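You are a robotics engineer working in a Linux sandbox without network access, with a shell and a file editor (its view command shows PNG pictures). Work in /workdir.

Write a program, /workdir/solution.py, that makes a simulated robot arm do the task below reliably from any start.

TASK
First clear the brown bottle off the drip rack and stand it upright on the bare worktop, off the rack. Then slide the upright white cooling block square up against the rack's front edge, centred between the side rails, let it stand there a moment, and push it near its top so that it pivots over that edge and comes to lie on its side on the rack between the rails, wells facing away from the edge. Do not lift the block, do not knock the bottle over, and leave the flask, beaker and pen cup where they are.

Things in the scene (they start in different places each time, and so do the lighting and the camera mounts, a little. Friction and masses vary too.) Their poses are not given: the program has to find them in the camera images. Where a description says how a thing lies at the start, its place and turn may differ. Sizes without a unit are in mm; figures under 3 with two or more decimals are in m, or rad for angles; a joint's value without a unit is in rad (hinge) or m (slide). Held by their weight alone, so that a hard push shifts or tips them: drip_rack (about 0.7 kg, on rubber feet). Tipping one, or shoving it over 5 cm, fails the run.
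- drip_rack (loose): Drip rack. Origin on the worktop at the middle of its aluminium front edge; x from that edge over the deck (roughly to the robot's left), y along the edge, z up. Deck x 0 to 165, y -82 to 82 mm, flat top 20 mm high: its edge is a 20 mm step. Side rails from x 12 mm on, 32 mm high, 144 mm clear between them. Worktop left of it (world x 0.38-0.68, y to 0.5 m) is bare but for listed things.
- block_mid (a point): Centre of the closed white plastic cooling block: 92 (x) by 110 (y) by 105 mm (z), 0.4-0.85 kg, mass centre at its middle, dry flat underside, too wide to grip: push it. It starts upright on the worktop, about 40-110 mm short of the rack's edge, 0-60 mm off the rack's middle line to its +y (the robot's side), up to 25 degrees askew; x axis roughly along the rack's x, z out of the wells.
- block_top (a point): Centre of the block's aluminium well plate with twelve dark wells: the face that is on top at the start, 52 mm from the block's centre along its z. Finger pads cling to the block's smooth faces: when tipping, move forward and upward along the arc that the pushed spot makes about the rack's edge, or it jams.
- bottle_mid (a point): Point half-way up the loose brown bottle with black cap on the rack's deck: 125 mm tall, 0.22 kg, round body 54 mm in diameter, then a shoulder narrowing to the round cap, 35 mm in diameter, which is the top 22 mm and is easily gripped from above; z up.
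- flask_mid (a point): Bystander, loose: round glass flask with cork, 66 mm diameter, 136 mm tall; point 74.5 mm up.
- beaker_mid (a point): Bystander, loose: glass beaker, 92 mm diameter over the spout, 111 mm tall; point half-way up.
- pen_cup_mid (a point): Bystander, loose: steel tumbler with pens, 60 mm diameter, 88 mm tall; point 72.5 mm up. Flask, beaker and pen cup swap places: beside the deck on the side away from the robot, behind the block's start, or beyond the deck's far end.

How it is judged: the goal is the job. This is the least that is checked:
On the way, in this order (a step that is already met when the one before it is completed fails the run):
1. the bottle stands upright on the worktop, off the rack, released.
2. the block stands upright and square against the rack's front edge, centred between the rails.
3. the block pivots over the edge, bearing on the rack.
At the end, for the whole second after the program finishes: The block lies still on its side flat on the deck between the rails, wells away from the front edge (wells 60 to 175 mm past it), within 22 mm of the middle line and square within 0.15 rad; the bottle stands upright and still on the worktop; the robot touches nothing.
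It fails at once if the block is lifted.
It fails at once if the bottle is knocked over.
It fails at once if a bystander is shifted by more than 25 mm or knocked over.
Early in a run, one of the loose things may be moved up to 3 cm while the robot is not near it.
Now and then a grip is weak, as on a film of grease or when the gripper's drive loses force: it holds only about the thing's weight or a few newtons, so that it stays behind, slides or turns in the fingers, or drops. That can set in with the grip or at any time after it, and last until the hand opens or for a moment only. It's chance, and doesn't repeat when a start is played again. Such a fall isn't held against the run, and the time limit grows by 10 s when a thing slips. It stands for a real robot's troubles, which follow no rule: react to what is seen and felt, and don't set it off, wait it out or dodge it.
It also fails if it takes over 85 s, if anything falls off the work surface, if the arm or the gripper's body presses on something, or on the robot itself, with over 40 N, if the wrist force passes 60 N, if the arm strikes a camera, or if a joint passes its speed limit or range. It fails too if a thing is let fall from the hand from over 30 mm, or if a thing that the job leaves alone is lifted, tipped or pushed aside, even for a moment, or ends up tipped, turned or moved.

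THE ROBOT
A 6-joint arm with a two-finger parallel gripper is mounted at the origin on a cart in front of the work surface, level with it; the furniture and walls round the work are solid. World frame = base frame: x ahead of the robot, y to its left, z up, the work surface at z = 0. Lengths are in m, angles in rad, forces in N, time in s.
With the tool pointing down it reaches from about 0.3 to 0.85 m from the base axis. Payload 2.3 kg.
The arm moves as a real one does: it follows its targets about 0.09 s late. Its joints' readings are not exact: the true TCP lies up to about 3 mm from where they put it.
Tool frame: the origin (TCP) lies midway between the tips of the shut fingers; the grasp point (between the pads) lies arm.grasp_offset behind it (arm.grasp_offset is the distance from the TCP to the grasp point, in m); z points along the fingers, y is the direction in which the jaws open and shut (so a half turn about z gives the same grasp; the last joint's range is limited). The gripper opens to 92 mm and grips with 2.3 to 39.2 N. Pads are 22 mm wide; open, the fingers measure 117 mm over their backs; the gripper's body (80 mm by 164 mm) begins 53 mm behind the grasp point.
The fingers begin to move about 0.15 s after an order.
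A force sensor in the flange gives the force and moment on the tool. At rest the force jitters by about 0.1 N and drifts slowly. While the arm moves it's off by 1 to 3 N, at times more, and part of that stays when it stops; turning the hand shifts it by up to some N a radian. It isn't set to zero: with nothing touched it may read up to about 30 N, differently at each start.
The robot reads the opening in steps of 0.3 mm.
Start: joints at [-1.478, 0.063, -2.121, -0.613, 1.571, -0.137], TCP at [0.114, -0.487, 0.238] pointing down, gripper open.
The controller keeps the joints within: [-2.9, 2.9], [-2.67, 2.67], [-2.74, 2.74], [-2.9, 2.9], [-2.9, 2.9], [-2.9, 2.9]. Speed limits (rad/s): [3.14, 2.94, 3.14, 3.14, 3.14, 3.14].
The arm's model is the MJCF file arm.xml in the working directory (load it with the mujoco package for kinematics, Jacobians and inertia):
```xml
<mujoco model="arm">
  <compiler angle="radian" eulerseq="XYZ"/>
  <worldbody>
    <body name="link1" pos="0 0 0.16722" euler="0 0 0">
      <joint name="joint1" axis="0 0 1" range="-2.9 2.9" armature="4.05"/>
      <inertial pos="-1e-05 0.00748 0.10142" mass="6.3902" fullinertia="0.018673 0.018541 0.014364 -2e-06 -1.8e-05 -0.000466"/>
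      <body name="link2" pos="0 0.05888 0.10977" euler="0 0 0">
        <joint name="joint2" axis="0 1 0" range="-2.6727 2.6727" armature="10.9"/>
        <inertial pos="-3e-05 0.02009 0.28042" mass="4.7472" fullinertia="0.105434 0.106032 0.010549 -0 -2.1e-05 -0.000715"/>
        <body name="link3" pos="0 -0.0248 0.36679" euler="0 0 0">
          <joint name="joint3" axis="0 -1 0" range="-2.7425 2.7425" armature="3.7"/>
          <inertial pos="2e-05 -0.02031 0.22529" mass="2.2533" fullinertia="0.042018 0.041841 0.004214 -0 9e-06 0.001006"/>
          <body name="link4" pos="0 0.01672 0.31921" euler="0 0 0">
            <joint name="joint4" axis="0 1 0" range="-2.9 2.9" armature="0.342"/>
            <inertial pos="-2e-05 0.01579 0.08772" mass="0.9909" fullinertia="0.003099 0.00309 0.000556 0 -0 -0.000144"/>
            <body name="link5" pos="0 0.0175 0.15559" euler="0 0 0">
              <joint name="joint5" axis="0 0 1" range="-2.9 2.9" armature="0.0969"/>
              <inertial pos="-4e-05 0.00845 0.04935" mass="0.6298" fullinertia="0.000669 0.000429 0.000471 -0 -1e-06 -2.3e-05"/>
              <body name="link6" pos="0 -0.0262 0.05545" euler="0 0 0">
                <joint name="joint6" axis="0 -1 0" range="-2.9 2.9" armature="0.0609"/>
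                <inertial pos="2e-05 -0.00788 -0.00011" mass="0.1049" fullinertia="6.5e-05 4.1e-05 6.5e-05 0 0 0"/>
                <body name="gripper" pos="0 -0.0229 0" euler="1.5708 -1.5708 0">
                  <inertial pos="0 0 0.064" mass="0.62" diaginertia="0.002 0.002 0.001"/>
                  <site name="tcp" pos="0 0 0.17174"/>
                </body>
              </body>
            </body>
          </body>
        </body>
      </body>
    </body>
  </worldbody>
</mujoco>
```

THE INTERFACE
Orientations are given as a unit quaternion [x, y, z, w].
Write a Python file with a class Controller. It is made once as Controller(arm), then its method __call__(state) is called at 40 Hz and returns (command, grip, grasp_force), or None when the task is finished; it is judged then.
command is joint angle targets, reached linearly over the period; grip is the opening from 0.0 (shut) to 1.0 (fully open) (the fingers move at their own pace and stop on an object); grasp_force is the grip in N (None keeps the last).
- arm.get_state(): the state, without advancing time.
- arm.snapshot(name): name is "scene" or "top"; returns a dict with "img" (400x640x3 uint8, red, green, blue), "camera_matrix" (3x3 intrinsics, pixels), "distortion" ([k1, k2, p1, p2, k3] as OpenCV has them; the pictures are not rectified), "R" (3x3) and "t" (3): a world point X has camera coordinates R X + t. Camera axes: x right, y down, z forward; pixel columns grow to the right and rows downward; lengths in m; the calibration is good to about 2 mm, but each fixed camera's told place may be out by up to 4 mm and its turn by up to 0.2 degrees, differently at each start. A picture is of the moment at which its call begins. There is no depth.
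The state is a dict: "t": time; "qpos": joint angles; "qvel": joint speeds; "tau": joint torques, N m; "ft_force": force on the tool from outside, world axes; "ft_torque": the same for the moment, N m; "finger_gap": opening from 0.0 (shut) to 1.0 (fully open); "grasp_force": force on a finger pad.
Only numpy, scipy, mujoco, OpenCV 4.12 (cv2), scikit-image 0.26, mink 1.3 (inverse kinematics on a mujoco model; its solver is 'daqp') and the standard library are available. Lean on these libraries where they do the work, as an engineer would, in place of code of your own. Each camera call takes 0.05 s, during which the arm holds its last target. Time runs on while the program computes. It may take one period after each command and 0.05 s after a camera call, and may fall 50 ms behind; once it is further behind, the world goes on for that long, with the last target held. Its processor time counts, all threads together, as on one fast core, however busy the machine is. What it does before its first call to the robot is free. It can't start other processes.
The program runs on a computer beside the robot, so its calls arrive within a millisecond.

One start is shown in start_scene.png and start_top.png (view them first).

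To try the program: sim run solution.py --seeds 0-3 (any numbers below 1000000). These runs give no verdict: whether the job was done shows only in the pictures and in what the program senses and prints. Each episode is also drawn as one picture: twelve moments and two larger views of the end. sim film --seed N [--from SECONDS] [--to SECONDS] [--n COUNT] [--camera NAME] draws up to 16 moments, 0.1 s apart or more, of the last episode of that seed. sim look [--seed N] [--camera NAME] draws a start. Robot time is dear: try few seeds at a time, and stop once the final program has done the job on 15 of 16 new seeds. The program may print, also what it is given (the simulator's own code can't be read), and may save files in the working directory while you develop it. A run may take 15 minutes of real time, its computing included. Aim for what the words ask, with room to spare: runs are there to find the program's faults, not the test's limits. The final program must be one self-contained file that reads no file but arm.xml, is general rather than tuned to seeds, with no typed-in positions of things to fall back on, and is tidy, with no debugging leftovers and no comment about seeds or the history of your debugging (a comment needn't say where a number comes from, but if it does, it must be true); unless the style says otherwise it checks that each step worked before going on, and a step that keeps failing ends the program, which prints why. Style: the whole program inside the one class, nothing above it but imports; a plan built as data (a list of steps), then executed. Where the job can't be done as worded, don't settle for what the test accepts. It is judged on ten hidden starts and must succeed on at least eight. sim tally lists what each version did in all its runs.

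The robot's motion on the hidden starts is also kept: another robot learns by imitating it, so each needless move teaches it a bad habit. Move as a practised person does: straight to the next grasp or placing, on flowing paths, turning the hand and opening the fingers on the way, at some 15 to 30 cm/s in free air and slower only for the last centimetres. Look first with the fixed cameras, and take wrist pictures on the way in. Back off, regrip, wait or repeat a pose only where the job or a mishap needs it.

View /workdir/start_scene.png

View /workdir/start_top.png

```bash
cd /workdir; ls -la; cat arm.xml; sim --help; nproc; python -V
```

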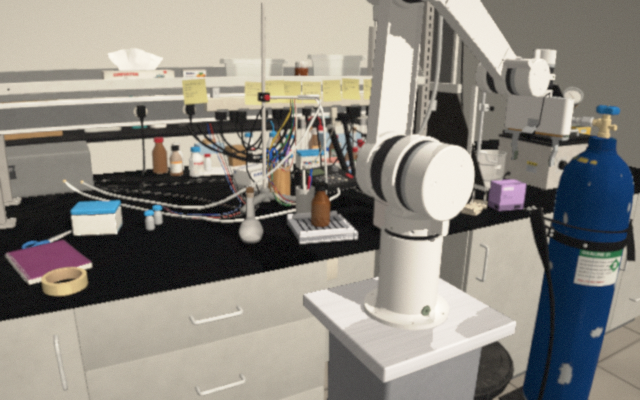

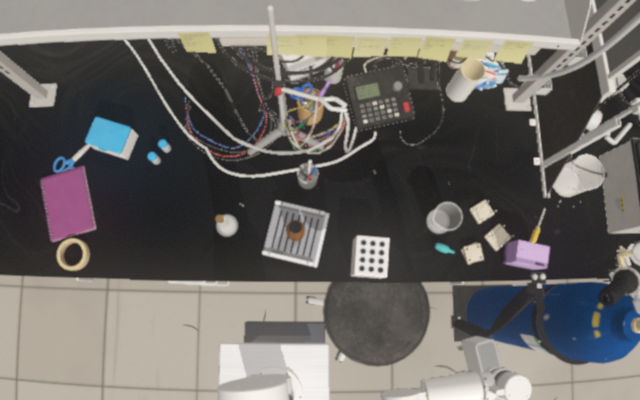

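```text
total 756
drwxr-xr-x  3 agent agent   4096 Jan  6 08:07 .
drwxr-xr-x 23 root  root    4096 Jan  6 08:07 ..
-rw-r--r--  1 agent agent   2093 Jan  1  1970 arm.xml
drwxr-xr-x  2 agent agent   4096 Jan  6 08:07 pics
-rw-r--r--  1 agent agent 403721 Jan  1  1970 start_scene.png
-rw-r--r--  1 agent agent 348752 Jan  1  1970 start_top.png
<mujoco model="arm">
  <compiler angle="radian" eulerseq="XYZ"/>
  <worldbody>
    <body name="link1" pos="0 0 0.16722" euler="0 0 0">
      <joint name="joint1" axis="0 0 1" range="-2.9 2.9" armature="4.05"/>
      <inertial pos="-1e-05 0.00748 0.10142" mass="6.3902" fullinertia="0.018673 0.018541 0.014364 -2e-06 -1.8e-05 -0.000466"/>
      <body name="link2" pos="0 0.05888 0.10977" euler="0 0 0">
        <joint name="joint2" axis="0 1 0" range="-2.6727 2.6727" armature="10.9"/>
        <inertial pos="-3e-05 0.02009 0.28042" mass="4.7472" fullinertia="0.105434 0.106032 0.010549 -0 -2.1e-05 -0.000715"/>
        <body name="link3" pos="0 -0.0248 0.36679" euler="0 0 0">
          <joint name="joint3" axis="0 -1 0" range="-2.7425 2.7425" armature="3.7"/>
          <inertial pos="2e-05 -0.02031 0.22529" mass="2.2533" fullinertia="0.042018 0.041841 0.004214 -0 9e-06 0.001006"/>
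          <body name="link4" pos="0 0.01672 0.31921" euler="0 0 0">
            <joint name="joint4" axis="0 1 0" range="-2.9 2.9" armature="0.342"/>
            <inertial pos="-2e-05 0.01579 0.08772" mass="0.9909" fullinertia="0.003099 0.00309 0.000556 0 -0 -0.000144"/>
            <body name="link5" pos="0 0.0175 0.15559" euler="0 0 0">
              <joint name="joint5" axis="0 0 1" range="-2.9 2.9" armature="0.0969"/>
              <inertial pos="-4e-05 0.00845 0.04935" mass="0.6298" fullinertia="0.000669 0.000429 0.000471 -0 -1e-06 -2.3e-05"/>
              <body name="link6" pos="0 -0.0262 0.05545" euler="0 0 0">
                <joint name="joint6" axis="0 -1 0" range="-2.9 2.9" armature="0.0609"/>
                <inertial pos="2e-05 -0.00788 -0.00011" mass="0.1049" fullinertia="6.5e-05 4.1e-05 6.5e-05 0 0 0"/>
                <body name="gripper" pos="0 -0.0229 0" euler="1.5708 -1.5708 0">
                  <inertial pos="0 0 0.064" mass="0.62" diaginertia="0.002 0.002 0.001"/>
                  <site name="tcp" pos="0 0 0.17174"/>
                </body>
              </body>
            </body>
          </body>
        </body>
      </body>
    </body>
  </worldbody>
</mujoco>usage: sim [-h] {run,look,film,tally} ...

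positional arguments:
  {run,look,film,tally}

options:
  -h, --help            show this help message and exit
4
Python 3.13.15
```

```bash
cd /workdir; sim run --help; sim look --help; sim film --help; ls pics; sim tally
cat > grab.py <<'E'
import numpy as np, pickle, time, os
class Controller:
    def __init__(s, arm):
        s.arm=arm
        print([a for a in dir(arm) if not a.startswith('_')], arm.grasp_offset)
        d={n:arm.snapshot(n) for n in ('top','scene')}
        d['top2']=arm.snapshot('top')
        d['state']=arm.get_state()
        os.makedirs('data',exist_ok=True)
        pickle.dump(d,open('data/g_%d.pkl'%time.time_ns(),'wb'))
        for n in ('top','scene'):
            print({k:v for k,v in d[n].items() if k!='img'})
        print(d['state'])
    def __call__(s,st): return None
E
sim run grab.py --seeds 0-1; ls data pics
```

```text
usage: sim run [-h] [--seeds SEEDS] [--film] program

positional arguments:
  program

options:
  -h, --help     show this help message and exit
  --seeds SEEDS
  --film
usage: sim look [-h] [--seed SEED] [--camera CAMERA]

options:
  -h, --help       show this help message and exit
  --seed SEED
  --camera CAMERA
usage: sim film [-h] [--seed SEED] [--from START] [--to STOP] [--n N]
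                [--camera CAMERA]

options:
  -h, --help       show this help message and exit
  --seed SEED
  --from START
  --to STOP
  --n N
  --camera CAMERA
no runs yet
seed 0: ran (1.45 s)
  peaks (forces smoothed over 0.04 s; joint_speed as a share of its limit): {'wrist_N': 0.02, 'joint_speed': 0.0}
  printed:
    ['MotionError', 'get_state', 'grasp_offset', 'snapshot'] 0.0115
    {'camera_matrix': array([[456.61130258,   0.        , 315.98241328],
           [  0.        , 456.61130258, 200.98076514],
           [  0.        ,   0.        ,   1.        ]]), 'distortion': array([-0.12992877,  0.        ,  0.        ,  0.        ,  0.        ]), 'R': array([[-0.00278298, -0.99999537,  0.00123373],
           [-0.97665763,  0.00245304, -0.21478792],
           [ 0.2147839 , -0.00180268, -0.97665993]]), 't': array([-0.08199925,  0.5878019 ,  1.27626363])}
    {'camera_matrix': array([[489.63742554,   0.        , 316.34692378],
           [  0.        , 489.63742554, 194.84397079],
           [  0.        ,   0.        ,   1.        ]]), 'distortion': array([-0.11538248,  0.        ,  0.        ,  0.        ,  0.        ]), 'R': array([[-0.4921106 , -0.87010299, -0.02734877],
           [-0.21200711,  0.15025833, -0.96564767],
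           [ 0.8443223 , -0.46940732, -0.25841173]]), 't': array([0.17174175, 0.21456059, 0.98926183])}
    {'t': 0.15, 'qpos': array([-1.47801367,  0.06391464, -2.12151533, -0.61254865,  1.57078963,
           -0.13696198]), 'qvel': array([ 0.00038022, -0.00052021, -0.00084397,  0.00025145,  0.00043475,
           -0.00012575]), 'tau': array([ 3.98779885e-02, -1.55102582e+01,  1.36618598e+01, -3.68377599e+00,
           -1.36427672e-02, -1.61535132e-02]), 'ft_force': array([  8.92177798,  17.32490526, -28.9613519 ]), 'ft_torque': array([ 0.61122432, -0.03391842,  0.16455732]), 'grasp_force': 0.0, 'finger_gap': 1.000217817468961}
seed 1: ran (1.45 s)
  peaks (forces smoothed over 0.04 s; joint_speed as a share of its limit): {'wrist_N': 0.02, 'joint_speed': 0.0}
  printed:
    ['MotionError', 'get_state', 'grasp_offset', 'snapshot'] 0.0115
    {'camera_matrix': array([[456.61130258,   0.        , 315.98241328],
           [  0.        , 456.61130258, 200.98076514],
           [  0.        ,   0.        ,   1.        ]]), 'distortion': array([-0.12992877,  0.        ,  0.        ,  0.        ,  0.        ]), 'R': array([[-0.01904658, -0.99980877,  0.00443311],
           [-0.98147333,  0.01785144, -0.19076536],
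           [ 0.19064975, -0.0079844 , -0.98162565]]), 't': array([-0.09288927,  0.55937588,  1.28645005])}
    {'camera_matrix': array([[489.63742554,   0.        , 316.34692378],
           [  0.        , 489.63742554, 194.84397079],
           [  0.        ,   0.        ,   1.        ]]), 'distortion': array([-0.11538248,  0.        ,  0.        ,  0.        ,  0.        ]), 'R': array([[-0.47176251, -0.88171327, -0.00467364],
           [-0.22737849,  0.12677719, -0.96551881],
           [ 0.85190326, -0.45443289, -0.26029135]]), 't': array([0.20518041, 0.22296534, 0.98302194])}
    {'t': 0.15, 'qpos': array([-1.47800357,  0.0639188 , -2.12154093, -0.61254373,  1.57075795,
           -0.13700237]), 'qvel': array([-0.00046756, -0.00068187, -0.00010912, -0.0008529 , -0.00064334,
            0.00076385]), 'tau': array([-2.66501793e-02, -1.55447184e+01,  1.36995590e+01, -3.68186361e+00,
           -2.34587330e-04,  2.95377500e-02]), 'ft_force': array([  2.67513295, -16.42418121,  -7.44124134]), 'ft_torque': array([ 0.03614599, -0.01759892,  0.05615889]), 'grasp_force': 0.0, 'finger_gap': 1.000217817468961}
2 run
data:
g_1799222890821276466.pkl
g_1799222890872623642.pkl

pics:
```

```bash
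cd /workdir; sed -i '/print/d;/for n in (.top.,.scene.):$/d' grab.py; sim run grab.py --seeds 2-13 | grep -c ran; ls data pics . ; sim look --seed 0; sim look --seed 0 --camera wrist
cat > view.py <<'E'
import pickle,glob,cv2,numpy as np
fs=sorted(glob.glob('data/g_*'))
D=[pickle.load(open(f,'rb')) for f in fs]
def proj(c,X):
    return cv2.projectPoints(np.array(X,float).reshape(-1,3),cv2.Rodrigues(c['R'])[0],c['t'],c['camera_matrix'],c['distortion'])[0].reshape(-1,2)
if __name__=='__main__':
  for n,(x0,x1,y0,y1),s in (('top',(190,490,140,300),2),('scene',(200,440,150,270),2.5)):
    T=[cv2.resize(d[n]['img'][y0:y1,x0:x1,::-1],None,fx=s,fy=s,interpolation=cv2.INTER_CUBIC) for d in D]
    while len(T)%3:T.append(T[0]*0)
    cv2.imwrite(f'm_{n}.png',np.vstack([np.hstack(T[i:i+3]) for i in range(0,len(T),3)]))
  for d in D: print([(-d[n]['R'].T@d[n]['t']).round(3) for n in ('top','scene')])
E
python view.py
```

View /workdir/m_top.png

View /workdir/m_scene.png

```text
12
.:
arm.xml
data
grab.py
pics
start_scene.png
start_top.png

data:
g_1799222890821276466.pkl
g_1799222890872623642.pkl
g_1799222906819097924.pkl
g_1799222906836274040.pkl
g_1799222907839466975.pkl
g_1799222907953963285.pkl
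g_1799222912638365356.pkl
g_1799222913862711150.pkl
g_1799222914140192563.pkl
g_1799222914444851017.pkl
g_1799222917736324062.pkl
g_1799222919415493454.pkl
g_1799222919956304830.pkl
g_1799222919970754902.pkl

pics:
picture: /workdir/pics/look_1.png
[array([ 0.302, -0.093,  1.37 ]), array([-0.69 ,  0.599,  0.472])]
[array([ 0.3  , -0.081,  1.373]), array([-0.705,  0.582,  0.468])]
[array([ 0.287, -0.099,  1.397]), array([-0.709,  0.58 ,  0.478])]
[array([ 0.302, -0.1  ,  1.392]), array([-0.7  ,  0.591,  0.482])]
[array([ 0.278, -0.094,  1.397]), array([-0.699,  0.608,  0.47 ])]
[array([ 0.304, -0.094,  1.367]), array([-0.694,  0.602,  0.492])]
[array([ 0.286, -0.113,  1.396]), array([-0.688,  0.608,  0.493])]
[array([ 0.304, -0.083,  1.366]), array([-0.719,  0.587,  0.466])]
[array([ 0.274, -0.099,  1.393]), array([-0.707,  0.613,  0.469])]
[array([ 0.276, -0.086,  1.387]), array([-0.721,  0.6  ,  0.489])]
[array([ 0.29 , -0.096,  1.4  ]), array([-0.718,  0.601,  0.467])]
[array([ 0.283, -0.102,  1.399]), array([-0.689,  0.595,  0.485])]
[array([ 0.301, -0.108,  1.375]), array([-0.7  ,  0.598,  0.471])]
[array([ 0.28 , -0.095,  1.367]), array([-0.718,  0.605,  0.49 ])]
refused: cameras: scene, top
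```

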